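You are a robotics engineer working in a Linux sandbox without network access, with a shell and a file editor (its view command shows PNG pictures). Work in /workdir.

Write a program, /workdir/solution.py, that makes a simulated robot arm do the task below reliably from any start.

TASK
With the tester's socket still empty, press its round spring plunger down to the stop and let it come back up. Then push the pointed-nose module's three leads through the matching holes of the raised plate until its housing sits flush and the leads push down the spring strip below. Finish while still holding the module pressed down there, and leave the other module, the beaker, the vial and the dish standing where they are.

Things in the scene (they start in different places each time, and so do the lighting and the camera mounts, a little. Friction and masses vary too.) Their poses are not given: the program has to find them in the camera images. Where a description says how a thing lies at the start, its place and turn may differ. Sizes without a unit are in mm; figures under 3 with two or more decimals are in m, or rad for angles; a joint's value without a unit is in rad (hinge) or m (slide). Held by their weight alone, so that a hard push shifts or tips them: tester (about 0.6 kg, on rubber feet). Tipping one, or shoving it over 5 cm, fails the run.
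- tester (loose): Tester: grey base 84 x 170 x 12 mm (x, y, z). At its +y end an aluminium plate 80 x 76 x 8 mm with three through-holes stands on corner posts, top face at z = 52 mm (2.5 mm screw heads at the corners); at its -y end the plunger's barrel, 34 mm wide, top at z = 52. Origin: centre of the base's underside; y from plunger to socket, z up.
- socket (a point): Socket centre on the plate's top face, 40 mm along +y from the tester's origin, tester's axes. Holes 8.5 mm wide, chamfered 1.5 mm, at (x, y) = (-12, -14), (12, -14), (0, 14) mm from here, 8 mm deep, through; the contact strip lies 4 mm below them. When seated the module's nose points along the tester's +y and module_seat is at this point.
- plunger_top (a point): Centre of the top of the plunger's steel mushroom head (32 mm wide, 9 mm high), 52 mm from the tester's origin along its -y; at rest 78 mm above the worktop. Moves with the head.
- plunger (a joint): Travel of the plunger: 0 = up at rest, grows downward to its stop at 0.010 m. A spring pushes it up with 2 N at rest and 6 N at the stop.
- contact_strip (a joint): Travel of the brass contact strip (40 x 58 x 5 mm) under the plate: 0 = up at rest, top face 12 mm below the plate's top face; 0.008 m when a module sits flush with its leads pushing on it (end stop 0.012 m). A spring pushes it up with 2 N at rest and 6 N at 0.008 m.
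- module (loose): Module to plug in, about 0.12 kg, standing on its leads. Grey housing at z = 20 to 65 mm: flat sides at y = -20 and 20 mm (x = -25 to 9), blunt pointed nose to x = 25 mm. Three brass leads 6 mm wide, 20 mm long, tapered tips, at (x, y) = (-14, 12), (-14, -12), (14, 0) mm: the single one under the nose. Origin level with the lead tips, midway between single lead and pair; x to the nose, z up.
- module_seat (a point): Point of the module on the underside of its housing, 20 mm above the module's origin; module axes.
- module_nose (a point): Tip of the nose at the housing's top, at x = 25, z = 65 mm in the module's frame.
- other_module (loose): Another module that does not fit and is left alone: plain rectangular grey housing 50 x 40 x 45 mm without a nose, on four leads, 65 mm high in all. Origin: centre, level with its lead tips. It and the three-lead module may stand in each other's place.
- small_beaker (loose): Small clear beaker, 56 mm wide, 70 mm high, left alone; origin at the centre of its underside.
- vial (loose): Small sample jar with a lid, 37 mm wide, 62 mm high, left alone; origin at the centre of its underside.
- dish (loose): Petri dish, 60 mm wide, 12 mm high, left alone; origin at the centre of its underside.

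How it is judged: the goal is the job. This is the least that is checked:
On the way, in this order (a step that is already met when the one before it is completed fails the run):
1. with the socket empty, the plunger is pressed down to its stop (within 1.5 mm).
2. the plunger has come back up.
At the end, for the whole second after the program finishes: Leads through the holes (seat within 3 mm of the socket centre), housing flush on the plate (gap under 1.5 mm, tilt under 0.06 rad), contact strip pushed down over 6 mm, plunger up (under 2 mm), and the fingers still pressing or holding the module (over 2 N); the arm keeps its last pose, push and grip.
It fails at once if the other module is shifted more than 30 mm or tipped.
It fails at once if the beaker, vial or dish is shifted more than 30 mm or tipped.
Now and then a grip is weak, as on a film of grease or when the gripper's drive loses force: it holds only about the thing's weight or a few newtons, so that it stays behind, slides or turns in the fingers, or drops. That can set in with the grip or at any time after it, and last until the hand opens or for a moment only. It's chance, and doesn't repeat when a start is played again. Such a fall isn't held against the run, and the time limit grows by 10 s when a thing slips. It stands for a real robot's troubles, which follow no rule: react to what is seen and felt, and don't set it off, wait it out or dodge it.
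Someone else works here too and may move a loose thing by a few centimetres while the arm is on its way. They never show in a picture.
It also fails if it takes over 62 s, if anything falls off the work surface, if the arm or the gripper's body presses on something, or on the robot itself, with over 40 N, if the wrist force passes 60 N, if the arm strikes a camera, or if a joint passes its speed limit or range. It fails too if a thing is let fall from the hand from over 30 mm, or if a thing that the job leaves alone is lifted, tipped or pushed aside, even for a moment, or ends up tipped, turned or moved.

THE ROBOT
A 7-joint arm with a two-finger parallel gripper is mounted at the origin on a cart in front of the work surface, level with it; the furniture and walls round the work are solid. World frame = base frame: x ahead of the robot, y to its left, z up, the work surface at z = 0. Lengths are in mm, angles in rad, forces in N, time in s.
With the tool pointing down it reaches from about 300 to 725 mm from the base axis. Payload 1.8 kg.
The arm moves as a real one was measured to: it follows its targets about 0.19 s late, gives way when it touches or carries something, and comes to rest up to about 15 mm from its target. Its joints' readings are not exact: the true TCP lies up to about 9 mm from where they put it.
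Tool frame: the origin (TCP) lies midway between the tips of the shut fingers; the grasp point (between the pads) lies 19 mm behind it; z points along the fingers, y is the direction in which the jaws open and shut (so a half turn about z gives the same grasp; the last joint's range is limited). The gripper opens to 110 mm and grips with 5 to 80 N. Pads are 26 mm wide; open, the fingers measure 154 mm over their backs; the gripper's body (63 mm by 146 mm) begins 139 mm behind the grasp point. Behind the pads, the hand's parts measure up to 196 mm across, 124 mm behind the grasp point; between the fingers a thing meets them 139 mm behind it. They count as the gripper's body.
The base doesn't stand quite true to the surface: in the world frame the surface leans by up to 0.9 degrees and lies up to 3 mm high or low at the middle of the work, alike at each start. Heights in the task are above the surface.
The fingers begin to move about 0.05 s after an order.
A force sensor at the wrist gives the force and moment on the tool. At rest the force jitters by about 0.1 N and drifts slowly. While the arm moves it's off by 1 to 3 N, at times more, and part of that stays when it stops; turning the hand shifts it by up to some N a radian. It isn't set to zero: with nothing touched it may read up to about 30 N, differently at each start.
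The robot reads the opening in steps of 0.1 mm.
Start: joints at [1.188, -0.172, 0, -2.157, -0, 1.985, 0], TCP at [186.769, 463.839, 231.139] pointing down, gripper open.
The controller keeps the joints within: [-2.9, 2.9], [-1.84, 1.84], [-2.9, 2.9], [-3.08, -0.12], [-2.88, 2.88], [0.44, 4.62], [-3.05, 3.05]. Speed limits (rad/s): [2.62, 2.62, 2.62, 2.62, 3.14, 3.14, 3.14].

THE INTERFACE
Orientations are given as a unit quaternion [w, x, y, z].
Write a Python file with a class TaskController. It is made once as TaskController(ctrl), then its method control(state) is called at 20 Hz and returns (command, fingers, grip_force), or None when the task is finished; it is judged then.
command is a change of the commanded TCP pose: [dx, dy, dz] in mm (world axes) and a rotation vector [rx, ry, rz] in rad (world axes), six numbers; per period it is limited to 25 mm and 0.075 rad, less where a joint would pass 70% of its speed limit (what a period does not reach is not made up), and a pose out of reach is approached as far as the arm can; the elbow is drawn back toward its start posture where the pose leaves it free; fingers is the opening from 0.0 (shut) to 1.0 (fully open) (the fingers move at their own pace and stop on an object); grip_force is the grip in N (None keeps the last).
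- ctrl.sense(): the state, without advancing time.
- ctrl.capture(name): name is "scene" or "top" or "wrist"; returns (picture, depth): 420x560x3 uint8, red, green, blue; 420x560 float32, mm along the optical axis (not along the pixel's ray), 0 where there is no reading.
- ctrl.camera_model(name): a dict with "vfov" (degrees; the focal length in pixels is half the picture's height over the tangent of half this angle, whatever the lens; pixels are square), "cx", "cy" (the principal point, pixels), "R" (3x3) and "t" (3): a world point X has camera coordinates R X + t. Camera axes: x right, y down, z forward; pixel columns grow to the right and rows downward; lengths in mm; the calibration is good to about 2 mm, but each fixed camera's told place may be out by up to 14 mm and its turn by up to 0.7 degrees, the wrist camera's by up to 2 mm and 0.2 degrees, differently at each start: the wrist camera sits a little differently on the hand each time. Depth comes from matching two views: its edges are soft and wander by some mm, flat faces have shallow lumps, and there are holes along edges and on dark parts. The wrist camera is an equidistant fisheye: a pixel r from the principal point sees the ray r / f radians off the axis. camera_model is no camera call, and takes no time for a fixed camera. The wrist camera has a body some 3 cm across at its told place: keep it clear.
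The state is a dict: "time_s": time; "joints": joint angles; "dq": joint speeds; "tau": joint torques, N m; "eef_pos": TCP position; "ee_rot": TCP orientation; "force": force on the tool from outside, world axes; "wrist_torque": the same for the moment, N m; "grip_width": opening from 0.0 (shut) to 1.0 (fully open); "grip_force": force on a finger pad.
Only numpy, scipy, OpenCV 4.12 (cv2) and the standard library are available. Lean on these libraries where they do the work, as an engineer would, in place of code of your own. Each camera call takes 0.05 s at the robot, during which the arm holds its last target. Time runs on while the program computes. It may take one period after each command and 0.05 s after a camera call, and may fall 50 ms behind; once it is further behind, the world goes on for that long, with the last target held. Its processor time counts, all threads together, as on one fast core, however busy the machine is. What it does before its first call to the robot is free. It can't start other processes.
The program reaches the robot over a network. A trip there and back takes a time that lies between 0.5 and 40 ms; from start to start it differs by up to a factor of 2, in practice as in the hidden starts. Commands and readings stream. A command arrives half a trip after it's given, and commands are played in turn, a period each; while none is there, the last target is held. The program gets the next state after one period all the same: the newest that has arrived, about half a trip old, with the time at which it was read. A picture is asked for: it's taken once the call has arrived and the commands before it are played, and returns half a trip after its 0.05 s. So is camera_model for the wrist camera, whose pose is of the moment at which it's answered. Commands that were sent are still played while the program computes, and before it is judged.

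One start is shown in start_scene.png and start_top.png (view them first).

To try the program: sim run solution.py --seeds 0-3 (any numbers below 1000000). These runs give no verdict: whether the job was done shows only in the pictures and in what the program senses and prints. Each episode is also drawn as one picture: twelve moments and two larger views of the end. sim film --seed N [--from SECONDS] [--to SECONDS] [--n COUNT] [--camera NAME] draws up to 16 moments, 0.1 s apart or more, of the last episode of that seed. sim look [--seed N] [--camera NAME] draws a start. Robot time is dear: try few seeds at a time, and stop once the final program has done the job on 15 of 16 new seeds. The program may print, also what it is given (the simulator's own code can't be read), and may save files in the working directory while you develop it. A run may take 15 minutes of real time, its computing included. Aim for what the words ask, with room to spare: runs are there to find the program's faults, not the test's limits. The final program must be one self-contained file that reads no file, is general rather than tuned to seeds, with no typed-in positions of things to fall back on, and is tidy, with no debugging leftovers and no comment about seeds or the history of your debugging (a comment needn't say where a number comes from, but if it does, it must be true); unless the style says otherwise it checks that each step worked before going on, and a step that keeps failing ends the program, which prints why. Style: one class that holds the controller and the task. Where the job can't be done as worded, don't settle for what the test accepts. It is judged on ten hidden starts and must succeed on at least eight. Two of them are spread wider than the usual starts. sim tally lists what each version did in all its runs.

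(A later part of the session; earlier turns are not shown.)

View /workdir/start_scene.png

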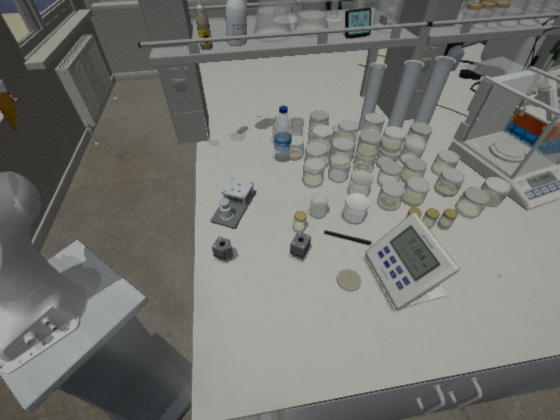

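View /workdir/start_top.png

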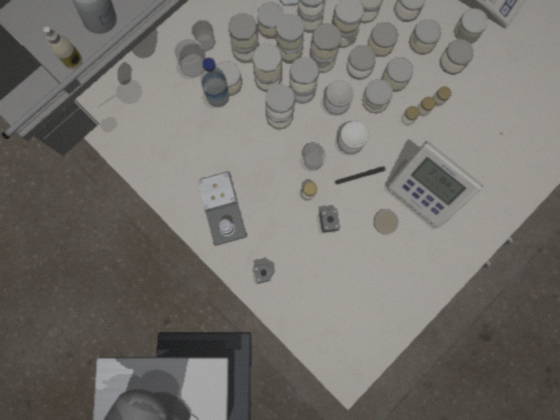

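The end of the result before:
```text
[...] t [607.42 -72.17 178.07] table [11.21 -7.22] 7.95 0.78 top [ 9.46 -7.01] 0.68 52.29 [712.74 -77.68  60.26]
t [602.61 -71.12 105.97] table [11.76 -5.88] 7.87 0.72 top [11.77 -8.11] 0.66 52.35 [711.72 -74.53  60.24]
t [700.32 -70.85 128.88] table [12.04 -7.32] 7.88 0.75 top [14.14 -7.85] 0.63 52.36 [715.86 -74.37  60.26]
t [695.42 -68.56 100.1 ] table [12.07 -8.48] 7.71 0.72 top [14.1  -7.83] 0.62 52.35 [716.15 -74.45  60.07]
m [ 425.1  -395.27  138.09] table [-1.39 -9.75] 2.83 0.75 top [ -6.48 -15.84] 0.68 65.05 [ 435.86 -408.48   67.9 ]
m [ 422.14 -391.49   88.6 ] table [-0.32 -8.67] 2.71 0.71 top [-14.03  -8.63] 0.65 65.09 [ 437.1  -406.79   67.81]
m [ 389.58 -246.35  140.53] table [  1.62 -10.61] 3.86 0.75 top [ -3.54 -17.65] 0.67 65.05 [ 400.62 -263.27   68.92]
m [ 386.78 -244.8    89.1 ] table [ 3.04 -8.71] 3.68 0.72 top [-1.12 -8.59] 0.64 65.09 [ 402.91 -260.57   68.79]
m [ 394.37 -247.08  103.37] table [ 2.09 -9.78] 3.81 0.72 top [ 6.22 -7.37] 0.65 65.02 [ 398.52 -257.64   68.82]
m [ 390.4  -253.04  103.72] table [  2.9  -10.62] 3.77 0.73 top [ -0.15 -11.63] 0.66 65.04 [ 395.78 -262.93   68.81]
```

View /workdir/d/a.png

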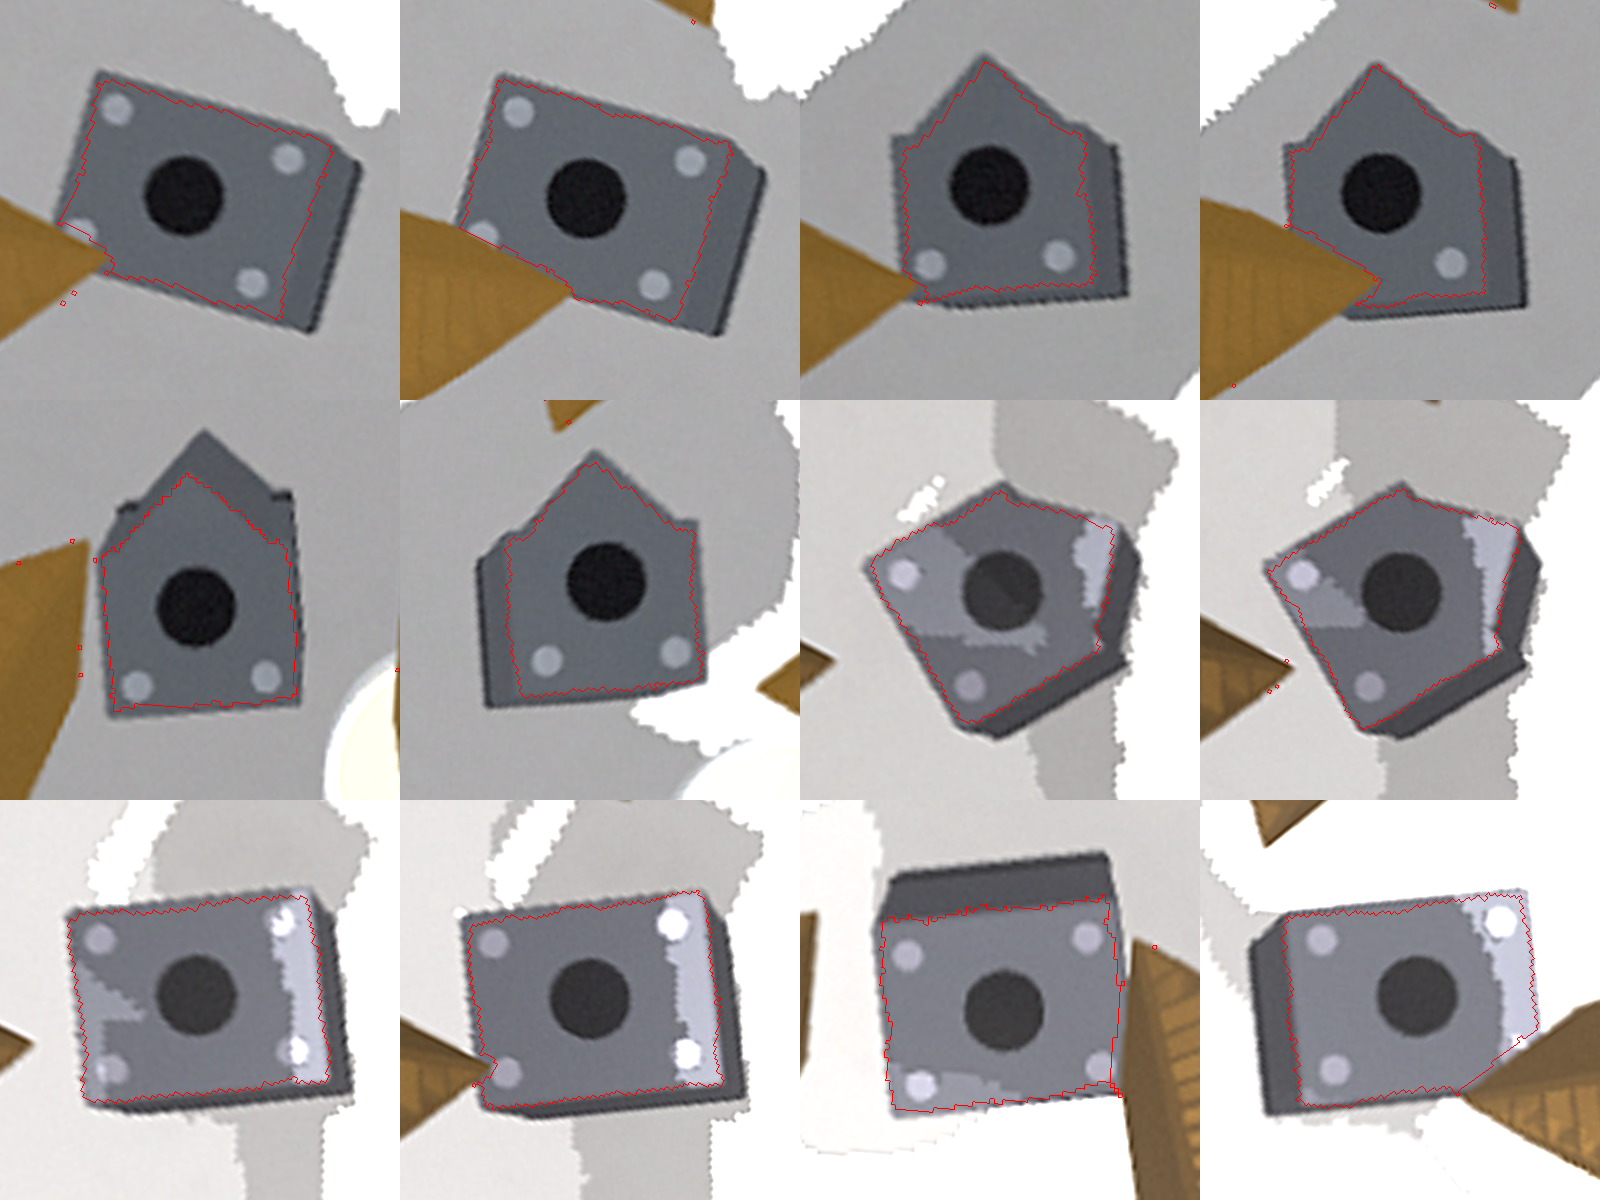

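```bash
cd /workdir; cat > v6.py <<'E'
exec(open('v5.py').read().split("ims=[]")[0])
from scipy.optimize import least_squares
ims=[]
for j,f in enumerate(sorted(glob.glob('d/q*.pkl'))):
    log,sh=pickle.load(open(f,'rb'))
    for tag,st,(im,dep),m in sh:
        P=cloud(dep,m,True);near=(dep>0)&(np.linalg.norm(P[...,:2]-st['eef_pos'][:2],axis=2)<160)
        c,sd=plane(P[near&(abs(P[...,2])<20)],(8,4,2,2));H=P[...,2]-P[...,:2]@c[:2]-c[2]
        C=-m['R'].T@m['t']
        def rect(ce,yaw,h,s=5,n=500):
            g=(np.arange(n)-n//2)/s;a,b=np.meshgrid(g,-g);X=ce[0]+a*np.cos(yaw)-b*np.sin(yaw);Y=ce[1]+a*np.sin(yaw)+b*np.cos(yaw)
            u,v=proj(np.dstack([X,Y,X*c[0]+Y*c[1]+c[2]+h]),m);u=u.astype('f4');v=v.astype('f4')
            return cv2.remap(im,u,v,cv2.INTER_CUBIC),cv2.remap(H.astype('f4'),u,v,cv2.INTER_NEAREST),X,Y
        if tag=='t':
            k=near&(abs(H-52)<2);ce=np.median(P[k],0);h=np.median(H[k])
            o,hh,X,Y=rect(ce,0,h-4.75);o=o.astype(float);br=((o[...,0]-o[...,2])/(o.sum(2)+1)>.1)&(hh<56)&(hh>35)
            lab,n=ndimage.label(ndimage.binary_opening(br,iterations=4));hs=np.array([[X[lab==i].mean(),Y[lab==i].mean()] for i in range(1,n+1)])
            hs=hs[np.argsort(hs[:,0])][:3]
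            a=hs[2]-hs[:2].mean(0);yaw=np.arctan2(a[1],a[0]);ce=(hs[2]+hs[:2].mean(0))/2;print(n,np.linalg.norm(a),np.linalg.norm(hs[0]-hs[1]),ce,yaw)
            o,hh,X,Y=rect(ce,yaw,h+2.5);o=cv2.convertScaleAbs(o,alpha=1.4)
            for sx in(-1,1):
              for sy in(-1,1): cv2.circle(o,(250+sx*160,250+sy*170),25,(255,0,0))
            cv2.rectangle(o,(60,50),(440,450),(0,255,0));ims.append(o)
cv2.imwrite('d/a.png',np.vstack([np.hstack(ims[i:i+4]) for i in (0,4)])[...,::-1])
E
python3 v6.py
```

View /workdir/d/a.png

```text
3 27.721908459453267 23.782492278793676 [ 645.72 -207.65] -0.013145148319765189
3 27.609938694522757 23.7859886766907 [ 646.05 -205.48] -0.014311658075722484
3 27.810790172860855 23.817275465747183 [ 646.86 -206.43] -0.014969175286383037
3 27.83070490418071 23.828755857275283 [ 646.59 -206.54] -0.01284056694116312
3 27.91550773955419 23.874360068977385 [711.91 -77.35] 0.039451203372260296
3 27.91367613155262 23.95061922292154 [711.69 -74.98] 0.0416431162027503
3 28.01248620290108 23.800207680378534 [711.97 -76.45] 0.032064313107915146
3 28.010989642484024 23.91588663007475 [711.69 -76.43] 0.03573311978862159
```

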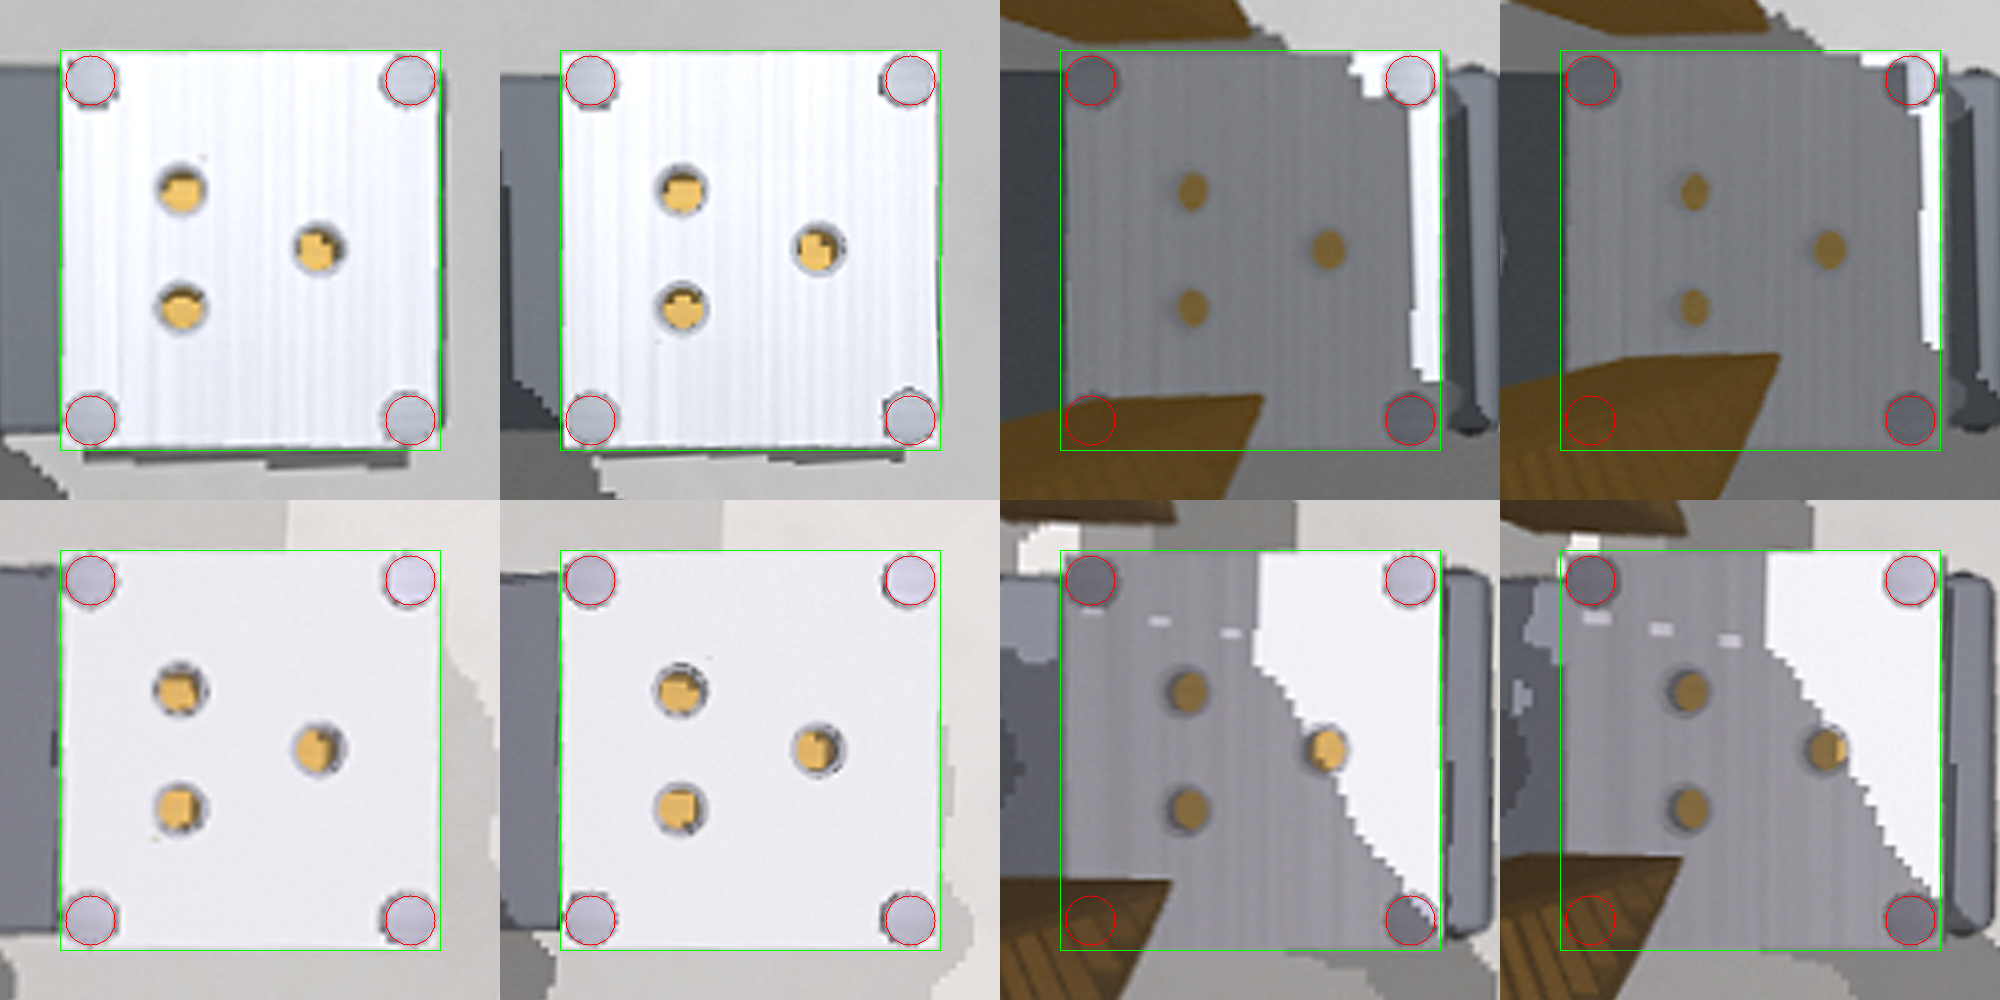

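```bash
cd /workdir; cat > solution.py <<'E'
"""Press the tester's plunger, then plug the pointed-nose module into its socket and hold it down.

The top camera gives rough places and the wrist camera every pose that is acted on. The last
alignment uses single pictures that show both the held module and the plate, so that the errors of
the arm and of the camera mount cancel. Contacts are made under the wrist force sensor.

Poses are 4x4 matrices in mm. The socket's frame has x along the tester's +y, as the seated module.
"""
from collections import deque
from types import SimpleNamespace

import cv2
import numpy as np
from scipy import ndimage
from scipy.spatial.transform import Rotation

# The robot
DT = 0.05
LAG_PERIODS = 5             # the arm follows this far behind its target
TRIM_RATE = 3.0             # 1/s: integral gain that works off the joints' friction
TRIM_LIMIT = np.array([15.0] * 3 + [0.045] * 3)
WRIST_RANGE = 2.96          # usable travel of the last joint, either way
MAX_OPENING = 110.0
GRIP_FORCE = 50.0
POINT_DOWN = np.diag([1.0, -1.0, -1.0, 1.0])

# The tester
PLATE_TOP = 52.0
PLATE = np.array([(-38, -40), (38, -40), (38, 40), (-38, 40)], float)
HOLES = ((14, 0), (-14, 12), (-14, -12))
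PLATE_SCREWS = ((32, 34), (32, -34), (-32, 34), (-32, -34))
PLUNGER_X = -92.0
PLUNGER_TOP = 78.0
PLUNGER_TRAVEL = 10.0

# The modules
MODULE_TOP = 65.0
LEAD_LENGTH = 20.0
MODULE_WIDTH = 40.0
MODULE = np.array([(-25, -20), (9, -20), (9, -16), (25, 0), (9, 16), (9, 20), (-25, 20)], float)
OTHER_MODULE = np.array([(-25, -20), (25, -20), (25, 20), (-25, 20)], float)
MODULE_MARKS = ((-3, 0, 8), (-18, 13, 3), (-18, -13, 3))    # x, y, radius of the discs on its top

# The job
GRASP_X, GRASP_Z = -4.5, 30.0   # fingertips in the module's frame, in line with its centre of mass
GRASP_OPENING = 54.0
TRAVEL_Z = 130.0                # fingertip height at which held leads clear all the loose things
HOVER = 5.0                     # lead tips over the plate for the last alignment
PRESS_FORCE = 12.0              # twice what either spring needs
TRIES = 4


class TaskController:
    def __init__(self, ctrl):
        self.ctrl = ctrl
        self.read(ctrl.sense())
        self.goal = self.commanded = self.tcp
        self.recent_goals = deque([self.goal], maxlen=LAG_PERIODS + 1)
        self.trim = np.zeros(6)
        self.opening = MAX_OPENING
        self.force_zero = self.state["force"]
        self.lenses = {name: self.make_lens(name) for name in ("top", "wrist")}
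        self.camera_on_hand = np.linalg.inv(self.tcp) @ self.lenses["wrist"].pose
        self.socket = None          # latest pose of the socket
        self.module = None          # latest pose of the module
        self.steps = self.job()

    def control(self, state):
        self.read(state)
        try:
            command = next(self.steps)
        except StopIteration:
            return None
        except RuntimeError as reason:
            self.say(f"giving up: {reason}")
            return None
        return command, self.opening / MAX_OPENING, GRIP_FORCE

    def say(self, text):
        print(f"{self.state['time_s']:5.1f} s  {text}")

    # ------------------------------------------------------------------ the job

    def job(self):
        self.survey()
        yield from self.insist(self.press_plunger, "the plunger could not be pressed")
        yield from self.insist(self.plug_module, "the module could not be seated")
        self.say("done: the module is seated and held down")

    def insist(self, step, complaint):
        """Repeat a step until it reports no trouble."""
        for _ in range(TRIES):
            trouble = yield from step()
            if trouble is None:
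                return
            self.say(trouble)
        raise RuntimeError(complaint)

    def survey(self):
        """Rough poses of the socket and of the likely modules, from the top camera."""
        for _ in range(TRIES):
            view = self.look("top")
            spots = self.raised_spots(view)
            self.socket = self.spot_tester(view, spots)
            self.candidates = self.spot_modules(view, spots)
            if self.socket is not None and self.candidates:
                return
        raise RuntimeError("the top camera does not show the tester and a module")

    def press_plunger(self):
        self.opening = 0.0
        for height, tolerance in ((TRAVEL_Z, 6.0), (PLUNGER_TOP + 14, 1.5), (PLUNGER_TOP + 14, 1.5)):
            yield from self.move(self.over_plunger(height), tolerance)
            if not self.find_socket(self.look()):
                return "the plate is not in sight"
            offset = self.seen_from(self.socket, self.tcp)[:3, 3]
            if height < TRAVEL_Z and np.hypot(offset[0] - PLUNGER_X, offset[1]) < 3:
                break
        else:
            return "the tester keeps moving"
        yield from self.zero_force()
        yield from self.push(self.socket, floor=PLUNGER_TOP - PLUNGER_TRAVEL - PLATE_TOP - 5)
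        force = self.force[2]
        travel = PLUNGER_TOP - PLATE_TOP - self.seen_from(self.socket, self.tcp)[2, 3]
        yield from self.move(self.over_plunger(TRAVEL_Z, back=30), 8.0, rise=True)
        if force < 0.75 * PRESS_FORCE or abs(travel - PLUNGER_TRAVEL) > 4:
            return f"the plunger's stop was not felt ({force:.1f} N after {travel:.1f} mm)"
        view = self.look()
        self.find_socket(view)
        head = self.socket @ self.pose(PLUNGER_X, 0, PLUNGER_TOP - PLATE_TOP)
        height = self.height_at(view, head, 7)
        if not abs(height - PLUNGER_TOP) < 2.5:
            return f"the plunger is not seen back up (top at {height:.1f} mm)"
        self.say(f"plunger pressed {travel:.1f} mm with {force:.1f} N, and back up at {height:.1f} mm")
        return None

    def over_plunger(self, height, back=0.0):
        return self.socket @ self.pose(PLUNGER_X - back, 0, height - PLATE_TOP) @ POINT_DOWN

    def plug_module(self):
        if not self.holding():
            yield from self.insist(self.pick_module, "the module could not be picked up")
        trouble = yield from self.align_leads()
        if trouble is None:
            trouble = yield from self.seat_module()
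        return trouble

    def pick_module(self):
        self.opening = GRASP_OPENING
        if not (yield from self.search_module()):
            raise RuntimeError("no standing three-lead module is in sight")
        for _ in range(TRIES):
            grasp, twist = self.plan_grasp()
            self.opening = GRASP_OPENING + 40 * twist
            yield from self.move(self.raised(grasp, MODULE_TOP + 14 - GRASP_Z), 1.5)
            view = self.look()
            if not self.find_module(view, self.module, 60):
                return "the module is gone from under the hand"
            grasp, _ = self.plan_grasp()
            miss = self.twist(grasp, self.tcp)
            if np.hypot(*miss[:2]) < 3.5 and abs(miss[5]) < 0.08:
                break
        else:
            return "the hand does not come to rest over the module"
        yield from self.zero_force()
        if not (yield from self.move(grasp, 1.5, speed=70, guard=7.0)):
            yield from self.move(self.raised(grasp, TRAVEL_Z - GRASP_Z), 10.0, rise=True)
            return "the fingers met something on the way down"
        yield from self.set_fingers(0.0)
        self.in_hand = self.seen_from(self.tcp, self.module)
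        if self.holding():
            yield from self.move(self.raised(grasp, 18), 8.0, speed=80)
            if self.holding() and self.find_in_hand(self.look()) and self.grasp_is_sound():
                self.say("module picked up")
                return None
            yield from self.move(grasp, 4.0, speed=50, guard=5.0)
        yield from self.set_fingers(GRASP_OPENING)
        yield from self.move(self.raised(grasp, TRAVEL_Z - GRASP_Z), 10.0, rise=True)
        return "the module did not come up with the hand"

    def search_module(self):
        """Look at the likely places until the wrist camera shows the module with the nose."""
        places = self.candidates if self.module is None else [self.module] + self.candidates
        for place in places:
            x, y = place[:2, 3]
            yaw = np.arctan2(y, x) if place is not self.module else self.yaw_of(self.tcp)
            yield from self.move(self.pose(x, y, TRAVEL_Z, yaw) @ self.pose(-35) @ POINT_DOWN, 10.0)
            if self.find_module(self.look(), place, 75):
                return True
        return False

    def plan_grasp(self):
        """The grasp across the flat sides, and how far the last joint's range turns it off square."""
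        grasp = self.module @ self.pose(GRASP_X, 0, GRASP_Z)
        wrist = self.wrap(np.arctan2(grasp[1, 3], grasp[0, 3]) - self.yaw_of(grasp))
        twist = wrist - np.clip(wrist, -WRIST_RANGE, WRIST_RANGE)
        return grasp @ self.pose(yaw=twist) @ POINT_DOWN, abs(twist)

    def holding(self):
        return self.opening == 0 and abs(self.state["grip_width"] * MAX_OPENING - MODULE_WIDTH) < 5

    def grasp_is_sound(self):
        tips = np.linalg.inv(self.in_hand)
        return abs(tips[2, 3] - GRASP_Z) < 6 and abs(tips[0, 2]) < 0.12

    def over_socket(self, height, back=0.0):
        """The hand's pose that puts the lead tips this high over their holes."""
        return self.socket @ self.pose(-back, 0, height) @ np.linalg.inv(self.in_hand)

    def align_leads(self):
        clear = TRAVEL_Z - GRASP_Z - PLATE_TOP
        tips = self.seen_from(self.socket, self.tcp @ self.in_hand)[2, 3]
        if tips < clear - 5:
            yield from self.move(self.raised(self.tcp, clear - tips), None, rise=True)
        yield from self.move(self.over_socket(clear, back=40), 6.0)
        for attempt in range(2 * TRIES):
            if not self.holding():
                return "the module fell out of the fingers"
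            view = self.look()
            if not self.find_in_hand(view):
                return "the module is not seen in the fingers"
            if not self.find_socket(view):
                return "the plate is not in sight"
            leads = self.seen_from(self.socket, self.tcp @ self.in_hand)
            miss = np.hypot(*leads[:2, 3])
            self.say(f"leads {leads[:3, 3].round(1)} {Rotation.from_matrix(leads[:3, :3]).as_rotvec().round(3)} hand {np.linalg.inv(self.in_hand)[:3, 3].round(1)} {self.in_hand[0, 2]:.3f}")
            if leads[2, 3] < 2 * HOVER and miss < 0.8 + 0.2 * attempt and abs(self.yaw_of(leads)) < 0.03:
                return None
            yield from self.move(self.over_socket(HOVER), 0.6, speed=120)
        return "the leads do not come to rest over the holes"

    def seat_module(self):
        yield from self.zero_force()
        plate_level = np.linalg.inv(self.in_hand)[2, 3]
        yield from self.push(self.socket, floor=plate_level - LEAD_LENGTH - 6, guided_below=plate_level - 1)
        view = self.look()
        if self.find_in_hand(view) and self.find_socket(view):
            seat = self.seen_from(self.socket, self.tcp @ self.in_hand) @ self.pose(z=LEAD_LENGTH)
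            self.say(f"seat {seat[:3, 3].round(1)} {Rotation.from_matrix(seat[:3, :3]).as_rotvec().round(3)} F {self.force.round(1)} hand {np.linalg.inv(self.in_hand)[:3, 3].round(1)}")
            if seat[2, 3] < 1.0 and self.force[2] > 0.7 * PRESS_FORCE:
                return None
        return "not seated"

    # ------------------------------------------------------------------ moving and feeling

    def read(self, state):
        self.state = state
        self.tcp = np.eye(4)
        self.tcp[:3, :3] = Rotation.from_quat(state["ee_rot"], scalar_first=True).as_matrix()
        self.tcp[:3, 3] = state["eef_pos"]

    @property
    def force(self):
        return self.state["force"] - self.force_zero

    def drive(self, goal, trimmed=1.0):
        """One period toward the goal. The axes weighted by `trimmed` integrate their error."""
        self.goal = goal
        self.recent_goals.append(goal)
        pace = self.twist(goal, self.recent_goals[0]) / (LAG_PERIODS * DT)
        if np.linalg.norm(pace[:3]) > 80 or np.linalg.norm(pace[3:]) > 0.3:
            self.trim *= 0.85
        else:
            error = np.clip(self.twist(self.recent_goals[0], self.tcp), -0.4 * TRIM_LIMIT, 0.4 * TRIM_LIMIT)
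            self.trim = np.clip(self.trim + TRIM_RATE * DT * trimmed * error, -TRIM_LIMIT, TRIM_LIMIT)
        command = self.twist(self.displaced(goal, self.trim), self.commanded)
        command /= max(1.0, np.linalg.norm(command[:3]) / 24, np.linalg.norm(command[3:]) / 0.072)
        self.commanded = self.displaced(self.commanded, command)
        yield command

    def move(self, goal, tolerance, speed=330.0, guard=None, rise=False):
        """Go in a straight line and come to rest. False if a force over `guard` stopped the hand."""
        start = self.goal
        if rise:
            start = self.displaced(self.commanded, -self.trim)
        way = self.twist(goal, start)
        # The turn about the vertical goes the way round that the last joint allows.
        wrist = [self.wrap(np.arctan2(p[1, 3], p[0, 3]) - self.yaw_of(p)) for p in (start, goal)]
        swing = self.wrap(np.arctan2(goal[1, 3], goal[0, 3]) - np.arctan2(start[1, 3], start[0, 3]))
        turn = swing - (wrist[1] - wrist[0])
        lean = self.twist(self.displaced(goal, [0, 0, 0, 0, 0, -turn]), start)[3:]
        duration = 1.5 * max(np.linalg.norm(way[:3]) / speed, abs(turn) / 1.35, np.linalg.norm(lean))
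        periods = int(max(duration, 0.25 + 0.05 * np.sqrt(np.linalg.norm(way[:3]))) / DT)
        for k in range(1, periods + 1):
            share = (k / periods) ** 2 * (3 - 2 * k / periods)
            leaned = self.displaced(start, share * np.r_[way[:3], lean])
            yield from self.drive(self.displaced(leaned, [0, 0, 0, 0, 0, share * turn]))
            if guard and self.force[2] > guard:
                return False
        if tolerance is None:
            return True
        track = deque(maxlen=4)
        for k in range(int(2.0 / DT)):
            yield from self.drive(goal)
            if guard and self.force[2] > guard:
                return False
            track.append(self.tcp)
            error, drift = self.twist(goal, self.tcp), self.twist(self.tcp, track[0])
            near = np.linalg.norm(error[:3] * [1, 1, 0.5]) < tolerance and np.linalg.norm(error[3:]) < 0.02 * max(1, tolerance)
            if k >= LAG_PERIODS and near and np.linalg.norm(drift[:3]) < min(tolerance, 3.0):
                break
        return True

    def zero_force(self):
        readings = []
        for _ in range(3):
            yield from self.drive(self.goal)
            readings.append(self.state["force"])
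        self.force_zero = np.mean(readings, axis=0)

    def set_fingers(self, opening):
        self.opening = opening
        widths = deque(maxlen=4)
        for k in range(int(1.5 / DT)):
            yield from self.drive(self.goal, trimmed=0.0)
            widths.append(self.state["grip_width"] * MAX_OPENING)
            if k >= 6 and np.ptp(widths) < 0.3:
                break

    def push(self, frame, floor, guided_below=None):
        """Push down the frame's z until PRESS_FORCE is held or the fingertips pass the floor.

        Once a contact guides the hand, it yields sideways in place of holding its line.
        """
        down = -frame[:3, 2]
        guided, steady = False, 0
        for _ in range(int(6.0 / DT)):
            height = self.seen_from(frame, self.tcp)[2, 3]
            force = self.force
            guided |= force[2] > 2.5 or (guided_below is not None and height < guided_below)
            steady = steady + 1 if force[2] > 0.85 * PRESS_FORCE else 0
            if steady >= 6 or height < floor:
                return
            shift = down * np.clip(3.0 * (PRESS_FORCE - force[2]), -20, 20)
            if guided:
                shift[:2] += 1.5 * np.clip(force[:2], -6, 6)
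            trimmed = np.array([not guided, not guided, 0, 0.5, 0.5, not guided])
            yield from self.drive(self.displaced(self.goal, np.r_[shift * DT, 0, 0, 0]), trimmed)

    # ------------------------------------------------------------------ seeing

    def make_lens(self, name):
        model = self.ctrl.camera_model(name)
        focal = 210 / np.tan(np.radians(model["vfov"]) / 2)
        centre = np.array([model["cx"], model["cy"]])
        slope = (np.dstack(np.meshgrid(np.arange(560), np.arange(420))) - centre) / focal
        fisheye = name == "wrist"
        if fisheye:
            angle = np.maximum(np.linalg.norm(slope, axis=2, keepdims=True), 1e-9)
            slope *= np.tan(angle) / angle
        world_to_camera = np.vstack([np.column_stack([model["R"], model["t"]]), [0, 0, 0, 1]])
        return SimpleNamespace(focal=focal, centre=centre, fisheye=fisheye, pose=np.linalg.inv(world_to_camera),
                               rays=np.dstack([slope, np.ones((420, 560))]).astype(np.float32))

    def look(self, name="wrist"):
        """Take a picture, and work out each pixel's place and its height over the worktop."""
        colour, depth = self.ctrl.capture(name)
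        self.read(self.ctrl.sense())
        lens = self.lenses[name]
        camera = self.tcp @ self.camera_on_hand if lens.fisheye else lens.pose
        depth = cv2.medianBlur(depth, 3)
        points = cv2.transform(lens.rays * depth[..., None], camera[:3])
        points[depth == 0] = np.nan
        middle, radius = (self.tcp[:2, 3], 200) if lens.fisheye else ((0, 0), 850)
        sample = points[::4, ::4].reshape(-1, 3)
        sample = sample[(np.linalg.norm(sample[:, :2] - middle, axis=1) < radius) & (abs(sample[:, 2]) < 30)]
        if len(sample) < 100:
            raise RuntimeError(f"the {name} camera does not see the worktop")
        worktop = self.fit_plane(sample, (12, 6, 3, 2))
        height = (points - worktop[:3, 3].astype(np.float32)) @ worktop[:3, 2].astype(np.float32)
        tone = cv2.GaussianBlur(np.log(colour.astype(np.float32) + 10), (0, 0), 0.6)
        return SimpleNamespace(lens=lens, camera=camera, colour=colour, tone=tone, points=points,
                               worktop=worktop, height=height)

    def sample(self, view, image, points, interpolation=cv2.INTER_NEAREST):
        """An image's values where a 2-D array of world points appears in the view."""
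        local = (points - view.camera[:3, 3]) @ view.camera[:3, :3]
        if view.lens.fisheye:
            radius = np.maximum(np.hypot(local[..., 0], local[..., 1]), 1e-9)
            scale = np.arctan2(radius, local[..., 2]) / radius
        else:
            scale = 1 / local[..., 2]
        pixels = local[..., :2] * (view.lens.focal * scale)[..., None] + view.lens.centre
        return cv2.remap(image, pixels.astype(np.float32), None, interpolation, borderValue=(np.nan,) * 3)

    def grid(self, frame, cells, cell=1.0):
        """World points of a square raster in the frame's xy plane; columns run along x."""
        steps = np.arange(-cells, cells + 1) * cell
        return np.dstack(np.meshgrid(steps, steps)) @ frame[:3, :2].T + frame[:3, 3]

    def height_at(self, view, frame, radius):
        heights = self.sample(view, view.height, self.grid(frame, radius))
        heights = heights[np.isfinite(heights)]
        return np.median(heights) if heights.size else np.nan

    def level_frame(self, view, near, height):
        """The frame parallel to the worktop, at this height, that has the place and yaw of another."""
        local = self.seen_from(view.worktop, near)
        return view.worktop @ self.pose(*local[:2, 3], height, self.yaw_of(local))

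    def match_outline(self, view, frame, outline, reach, yaws, cell=1.0, slack=4.0):
        """Find a flat face in the frame's plane by depth; parts that are hidden count for nothing.

        Returns a score, near 1 for a whole face of this outline, and the face's pose.
        """
        half = int((np.linalg.norm(outline, axis=1).max() + 8) / cell)
        shifts = int(reach / cell)
        seen = self.sample(view, view.points, self.grid(frame, half + shifts, cell))
        above = (seen - frame[:3, 3]) @ frame[:3, 2]
        on_face = (abs(above) < slack).astype(np.float32)
        evidence = on_face - 2 * (above < -slack).astype(np.float32)
        best = (-np.inf, None)
        for yaw in yaws:
            corners = outline @ self.pose(yaw=yaw)[:2, :2].T / cell + half
            face = np.zeros((2 * half + 1,) * 2, np.uint8)
            cv2.fillPoly(face, [np.round(corners * 16).astype(np.int32)], 1, shift=4)
            inside = cv2.erode(face, np.ones((3, 3))).astype(np.float32)
            rim = (cv2.dilate(face, np.ones((2 * int(6 / cell) + 1,) * 2)) - face).astype(np.float32)
            scores = (cv2.matchTemplate(evidence, inside, cv2.TM_CCORR)
                      - cv2.matchTemplate(on_face, rim, cv2.TM_CCORR)) / inside.sum()
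            _, score, _, peak = cv2.minMaxLoc(scores)
            if score > best[0]:
                best = (score, frame @ self.pose(*(np.array(peak) - shifts) * cell, 0, yaw))
        return best

    def match_edges(self, view, frame, edges, reach=3.0, turn=0.08):
        """Shift and turn a frame in its plane until a model's edges lie on the picture's.

        `edges` has a row x, y, z, normal x, normal y for each point of the model.
        """
        for reach, turn in ((reach, turn), (reach / 4, turn / 4)):
            points = edges[:, :3] @ frame[:3, :3].T + frame[:3, 3]
            across = np.arange(-40, 41) * 0.2
            lines = points[:, None] + across[:, None] * (edges[:, 3:] @ frame[:3, :2].T)[:, None]
            above = (self.sample(view, view.points, lines[:, 25:56:5]) - points[:, None]) @ frame[:3, 2]
            hidden = (above > np.maximum(0, -edges[:, 2:3]) + 8).any(axis=1)
            tone = self.sample(view, view.tone, lines, cv2.INTER_CUBIC)
            slope = np.nan_to_num(np.linalg.norm(np.gradient(tone, 0.2, axis=1), axis=2))
            strength = slope / (0.06 + slope.max(axis=1, keepdims=True))
            strength[hidden] = 0
            steps = np.linspace(-1, 1, 11)
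            trials = np.stack(np.meshgrid(steps * reach, steps * reach, steps * turn), -1).reshape(-1, 3)
            lever = edges[:, 0] * edges[:, 4] - edges[:, 1] * edges[:, 3]
            index = np.clip(trials @ np.vstack([edges[:, 3:].T, lever]) / 0.2 + 40, 0, 80).astype(np.float32)
            rows = np.broadcast_to(np.arange(len(edges), dtype=np.float32), index.shape).copy()
            scores = cv2.remap(strength.astype(np.float32), index, rows, cv2.INTER_LINEAR).sum(axis=1)
            x, y, yaw = trials[scores.argmax()]
            frame = frame @ self.pose(x, y, 0, yaw)
        return frame

    @staticmethod
    def circle_edges(x, y, z, radius):
        angles = np.linspace(0, 2 * np.pi, int(4 * radius) + 4, endpoint=False)
        normals = np.column_stack([np.cos(angles), np.sin(angles)])
        return np.column_stack([normals * radius + (x, y), np.full(len(angles), z), normals])

    @staticmethod
    def outline_edges(outline):
        rows = []
        for a, b in zip(outline, np.roll(outline, -1, axis=0)):
            length = np.linalg.norm(b - a)
            normal = np.array([b[1] - a[1], a[0] - b[0]]) / length
            rows += [np.r_[a + (b - a) * s / length, 0, normal] for s in np.arange(3, length - 2, 2.5)]
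        return np.array(rows)

    def faces_camera(self, view, frame, edges):
        camera = self.seen_from(frame, view.camera)[:2, 3]
        return np.sum((camera - edges[:, :2]) * edges[:, 3:], axis=1) > 0

    def face_points(self, view, frame, outline, slack):
        """The depth readings from a face, away from its soft edges."""
        spots = self.grid(np.eye(4), 40)[..., :2]
        face = cv2.fillPoly(np.zeros(spots.shape[:2], np.uint8), [(outline + 40).astype(np.int32)], 1)
        seen = self.sample(view, view.points, self.grid(frame, 40))
        above = (seen - frame[:3, 3]) @ frame[:3, 2]
        usable = (face > 0) & ~(abs(above) > slack)
        return seen[ndimage.binary_erosion(usable, iterations=3) & np.isfinite(above)]

    def onto_face(self, view, frame, outline):
        """The frame moved along its z onto the face that the depth shows."""
        points = self.face_points(view, frame, outline, 4.0)
        return frame @ self.pose(z=np.median((points - frame[:3, 3]) @ frame[:3, 2])) if len(points) else frame

    def raised_spots(self, view):
        """Frames on the worktop under whatever stands about as high as the plate or a module."""
        reach = np.hypot(view.points[..., 0], view.points[..., 1])
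        raised = (view.height > 35) & (view.height < 90) & (reach > 250) & (reach < 850)
        labels, count = ndimage.label(ndimage.binary_opening(raised))
        blobs = (view.points[labels == i] for i in range(1, count + 1))
        return [self.pose(*blob.mean(axis=0)) for blob in blobs if len(blob) > 30]

    def spot_tester(self, view, spots):
        best = (0.3, None)
        for spot in spots:
            frame = self.level_frame(view, spot, PLATE_TOP)
            if not abs(self.height_at(view, frame, 10) - PLATE_TOP) < 8:
                continue
            score, plate = self.match_outline(view, frame, PLATE, 16, np.arange(0, np.pi, 0.08), 2.0, 9.0)
            for quarter in range(4):
                socket = plate @ self.pose(yaw=quarter * np.pi / 2)
                head = socket @ self.pose(PLUNGER_X, 0, PLUNGER_TOP - PLATE_TOP)
                if score > best[0] and abs(self.height_at(view, head, 7) - PLUNGER_TOP) < 15:
                    best = (score, socket)
        return best[1]

    def spot_modules(self, view, spots):
        """Places of things of a module's size, the one most like the three-lead module first."""
        ranked = []
        for spot in spots:
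            frame = self.level_frame(view, spot, MODULE_TOP)
            if not abs(self.height_at(view, frame, 8) - MODULE_TOP) < 7:
                continue
            yaws = np.arange(0, 2 * np.pi, 0.2)
            nose, place = self.match_outline(view, frame, MODULE, 12, yaws, 2.0, 14.0)
            plain, _ = self.match_outline(view, frame, OTHER_MODULE, 12, yaws[:16], 2.0, 14.0)
            tones = self.sample(view, view.tone, self.grid(place, 14)).mean(axis=2)
            has_disc = np.percentile(tones, 80) - np.percentile(tones, 5) > 0.2
            print("   spot", place[:2, 3].round(), round(nose, 2), round(plain, 2), np.percentile(tones, 80) - np.percentile(tones, 5))
            if max(nose, plain) > 0.2:
                ranked.append((has_disc + nose - 0.8 * plain, place))
        return [place for _, place in sorted(ranked, key=lambda item: -item[0])]

    def find_socket(self, view):
        """Update the socket's pose from a wrist view."""
        frame = self.level_frame(view, self.socket, PLATE_TOP)
        score, frame = self.match_outline(view, frame, PLATE, 70, np.arange(-0.6, 0.61, 0.1), 2.0)
        score, frame = self.match_outline(view, frame, PLATE, 5, np.arange(-0.08, 0.081, 0.02))
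        if score < 0.2:
            return False
        frame = self.onto_face(view, frame, PLATE)
        # The brass strip shows within the holes' upper rims on the camera's side, else their lower.
        holes = np.vstack([self.circle_edges(x, y, -8.0, 4.25) for x, y in HOLES])
        holes[self.faces_camera(view, frame, holes), 2] = -1.5
        screws = [self.circle_edges(x, y, 2.5, 5.0) for x, y in PLATE_SCREWS]
        self.socket = self.match_edges(view, frame, np.vstack([holes, *screws, self.outline_edges(PLATE)]), turn=0.05)
        return True

    def match_module_top(self, view, frame):
        """Refine the pose of the module's top face on its discs and the housing's silhouette."""
        silhouette = self.outline_edges(MODULE)
        silhouette[self.faces_camera(view, frame, silhouette), 2] = LEAD_LENGTH - MODULE_TOP
        marks = [self.circle_edges(x, y, 0.0, radius) for x, y, radius in MODULE_MARKS]
        return self.match_edges(view, frame, np.vstack([silhouette, *marks]), turn=0.1)

    def find_module(self, view, near, reach):
        """Update the pose of the module where it stands on the worktop."""
        frame = self.level_frame(view, near, MODULE_TOP)
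        _, frame = self.match_outline(view, frame, MODULE, reach, np.arange(0, 2 * np.pi, 0.17), 2.0)
        nose, top = self.match_outline(view, frame, MODULE, 5, np.arange(-0.2, 0.21, 0.04))
        plain, _ = self.match_outline(view, frame, OTHER_MODULE, 8, np.arange(0, np.pi, 0.08))
        print("   module", round(nose, 2), round(plain, 2))
        if nose < max(0.45, plain):
            return False
        top = self.match_module_top(view, self.onto_face(view, top, MODULE))
        self.module = top @ self.pose(z=-MODULE_TOP)
        return True

    def find_in_hand(self, view):
        """Update the module's pose in the hand. The jaws leave it free only to slide and to pitch."""
        local = cv2.transform(view.points[::2, ::2], np.linalg.inv(self.tcp)[:3]).reshape(-1, 3)
        local = local[(abs(local[:, 0]) < 35) & (abs(local[:, 1]) < 13) & (local[:, 2] > -60) & (local[:, 2] < 5)]
        if len(local) < 60:
            return False
        top = self.tcp @ self.pose(0, 0, np.median(local[:, 2])) @ POINT_DOWN
        for slack in (8.0, 3.0, 2.5):
            points = self.face_points(view, top, MODULE, slack)
            if len(points) < 100:
                return False
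            face = self.fit_plane((points - self.tcp[:3, 3]) @ self.tcp[:3, :3], (slack, 2, 1.5))
            pitch = np.arctan2(face[0, 2], face[2, 2])
            top = self.tcp @ self.displaced(self.pose(*face[:3, 3]), [0, 0, 0, 0, pitch, 0]) @ POINT_DOWN
            score, top = self.match_outline(view, top, MODULE, 20, [0.0])
        if score < 0.45:
            return False
        self.in_hand = self.seen_from(self.tcp, self.match_module_top(view, top)) @ self.pose(z=-MODULE_TOP)
        return True

    # ------------------------------------------------------------------ geometry

    @staticmethod
    def pose(x=0.0, y=0.0, z=0.0, yaw=0.0):
        c, s = np.cos(yaw), np.sin(yaw)
        return np.array([[c, -s, 0, x], [s, c, 0, y], [0, 0, 1, z], [0, 0, 0, 1.0]])

    @staticmethod
    def seen_from(frame, pose):
        return np.linalg.solve(frame, pose)

    @staticmethod
    def yaw_of(pose):
        return np.arctan2(pose[1, 0], pose[0, 0])

    @staticmethod
    def wrap(angle):
        return (angle + np.pi) % (2 * np.pi) - np.pi

    @staticmethod
    def twist(to, start):
        """The shift and the rotation vector, in world axes, from one pose to another."""
        turn = Rotation.from_matrix(to[:3, :3] @ start[:3, :3].T).as_rotvec()
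        return np.r_[to[:3, 3] - start[:3, 3], turn]

    @staticmethod
    def displaced(pose, twist):
        moved = pose.copy()
        moved[:3, :3] = Rotation.from_rotvec(twist[3:]).as_matrix() @ pose[:3, :3]
        moved[:3, 3] += twist[:3]
        return moved

    def raised(self, pose, rise):
        return self.pose(z=rise) @ pose

    def fit_plane(self, points, tolerances):
        """A frame on the roughly level plane that holds most of the points."""
        middle = np.median(points, axis=0).astype(float)
        terms = np.column_stack([points[:, :2] - middle[:2], np.ones(len(points))])
        plane = np.array([0, 0, middle[2]])
        for tolerance in tolerances:
            near = abs(terms @ plane - points[:, 2]) < tolerance
            plane = np.linalg.lstsq(terms[near], points[near, 2], rcond=None)[0]
        return self.displaced(self.pose(*middle[:2], plane[2]), [0, 0, 0, np.arctan(plane[1]), -np.arctan(plane[0]), 0])
E
cat > off.py <<'E'
import pickle,glob,cv2,numpy as np,time
import solution as S
np.set_printoptions(precision=2,suppress=True,linewidth=170)
D=[pickle.load(open(f,'rb')) for f in sorted(glob.glob('d/p*.pkl'))]
class Fake:
    def __init__(s,d): s.d=d;s.st=d['st'];s.pic={n:d[n][:2] for n in('top','wrist')}
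    def sense(s): return s.st
    def camera_model(s,n): return s.d[n][2]
    def capture(s,n): return s.pic[n]
def overlay(c,v,fr,outl,circ,s=5,n=250,gain=1.5):
    o=c.sample(v,v.colour.astype('f4'),c.grid(fr,n,1/s),cv2.INTER_CUBIC);o=np.clip(np.nan_to_num(o)*gain,0,255).astype('u1')
    cv2.polylines(o,[(outl*s+n).astype('i4')],True,(255,0,0))
    for x,y,r in circ: cv2.circle(o,(int(x*s+n),int(y*s+n)),int(r*s),(0,255,0))
    return o
def sheet(ims,w,f):
    ims=ims+[ims[0]*0]*(-len(ims)%w);cv2.imwrite(f,np.vstack([np.hstack(ims[i:i+w]) for i in range(0,len(ims),w)])[...,::-1])
if __name__=='__main__':
  for d in D:
    c=S.TaskController(Fake(d));t=time.process_time();c.survey();print(c.socket[:3,3],c.yaw_of(c.socket),[p[:2,3] for p in c.candidates],time.process_time()-t)
  ims=[]
  for d,f in zip((D[2],D[5]),sorted(glob.glob('d/q*.pkl'))):
    F=Fake(d);c=S.TaskController(F);c.survey()
    for tag,st,pic,m in pickle.load(open(f,'rb'))[1]:
        F.st=st;F.pic['wrist']=pic;t=time.process_time();v=c.look()
        if tag=='t': print(c.find_socket(v),c.socket[:3,3],round(c.yaw_of(c.socket),3),time.process_time()-t)
        else:
            ok=c.find_module(v,c.tcp,60);print(ok,time.process_time()-t)
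            if ok: print(c.module[:3,3],c.yaw_of(c.module));ims.append(overlay(c,v,c.module@c.pose(z=65),S.MODULE,S.MODULE_MARKS,8,gain=2))
  sheet(ims,3,'d/a.png')
E
python3 off.py
```

View /workdir/d/a.png

```text
   spot [709. 228.] 0.23 0.21 0.031897068
   spot [ 680. -470.] 0.51 0.58 0.26989603
   spot [ 557. -625.] 0.57 0.61 0.73131514
   spot [ 568. -382.] -0.65 -0.94 0.14066839
   spot [ 465. -534.] 0.73 0.38 0.7705493
   spot [ 419. -238.] 0.75 0.76 0.6933613
[ 602.97 -108.7    53.3 ] 0.4800066211991421 [array([ 465.2, -533.8]), array([ 418.55, -237.66]), array([ 557.42, -624.94]), array([ 679.93, -469.7 ]), array([708.81, 228.03])] 0.34873887000000003
   spot [712. 248.] 0.18 0.2 0.03802204
   spot [ 688. -460.] 0.48 0.55 0.23285532
   spot [ 554. -633.] 0.46 0.44 0.7172947
   spot [ 598. -359.] -0.18 -0.58 0.18906355
   spot [ 421. -195.] 0.79 0.77 0.85647464
   spot [ 407. -297.] 0.37 -0.05 0.8779514
[ 678.98 -142.14   62.73] 0.07989656708423329 [array([ 406.6 , -296.92]), array([ 420.93, -194.89]), array([ 554.47, -633.16]), array([ 688.37, -459.51])] 0.33695772
   spot [712. 242.] 0.23 0.2 0.025362015
   spot [ 691. -459.] 0.52 0.62 0.18030643
   spot [ 541. -639.] 0.52 0.5 0.6617098
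   spot [ 569. -396.] 0.05 -0.39 0.118245125
   spot [ 462. -201.] 0.76 0.71 0.86101127
   spot [ 457. -465.] 0.71 0.31 0.9266007
   spot [712. 242.] 0.23 0.2 0.025362015
   spot [ 691. -459.] 0.52 0.62 0.18030643
   spot [ 541. -639.] 0.52 0.5 0.6617098
   spot [ 569. -396.] 0.05 -0.39 0.118245125
   spot [ 462. -201.] 0.76 0.71 0.86101127
   spot [ 457. -465.] 0.71 0.31 0.9266007
   spot [712. 242.] 0.23 0.2 0.025362015
   spot [ 691. -459.] 0.52 0.62 0.18030643
   spot [ 541. -639.] 0.52 0.5 0.6617098
   spot [ 569. -396.] 0.05 -0.39 0.118245125
   spot [ 462. -201.] 0.76 0.71 0.86101127
   spot [ 457. -465.] 0.71 0.31 0.9266007
   spot [712. 242.] 0.23 0.2 0.025362015
   spot [ 691. -459.] 0.52 0.62 0.18030643
   spot [ 541. -639.] 0.52 0.5 0.6617098
   spot [ 569. -396.] 0.05 -0.39 0.118245125
   spot [ 462. -201.] 0.76 0.71 0.86101127
   spot [ 457. -465.] 0.71 0.31 0.9266007
Traceback (most recent call last):
  File "/workdir/off.py", line 19, in <module>
    c=S.TaskController(Fake(d));t=time.process_time();c.survey();print(c.socket[:3,3],c.yaw_of(c.socket),[p[:2,3] for p in c.candidates],time.process_time()-t)
                                                      ~~~~~~~~^^
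  File "/workdir/solution.py", line 108, in survey
    raise RuntimeError("the top camera does not show the tester and a module")
RuntimeError: the top camera does not show the tester and a module
```

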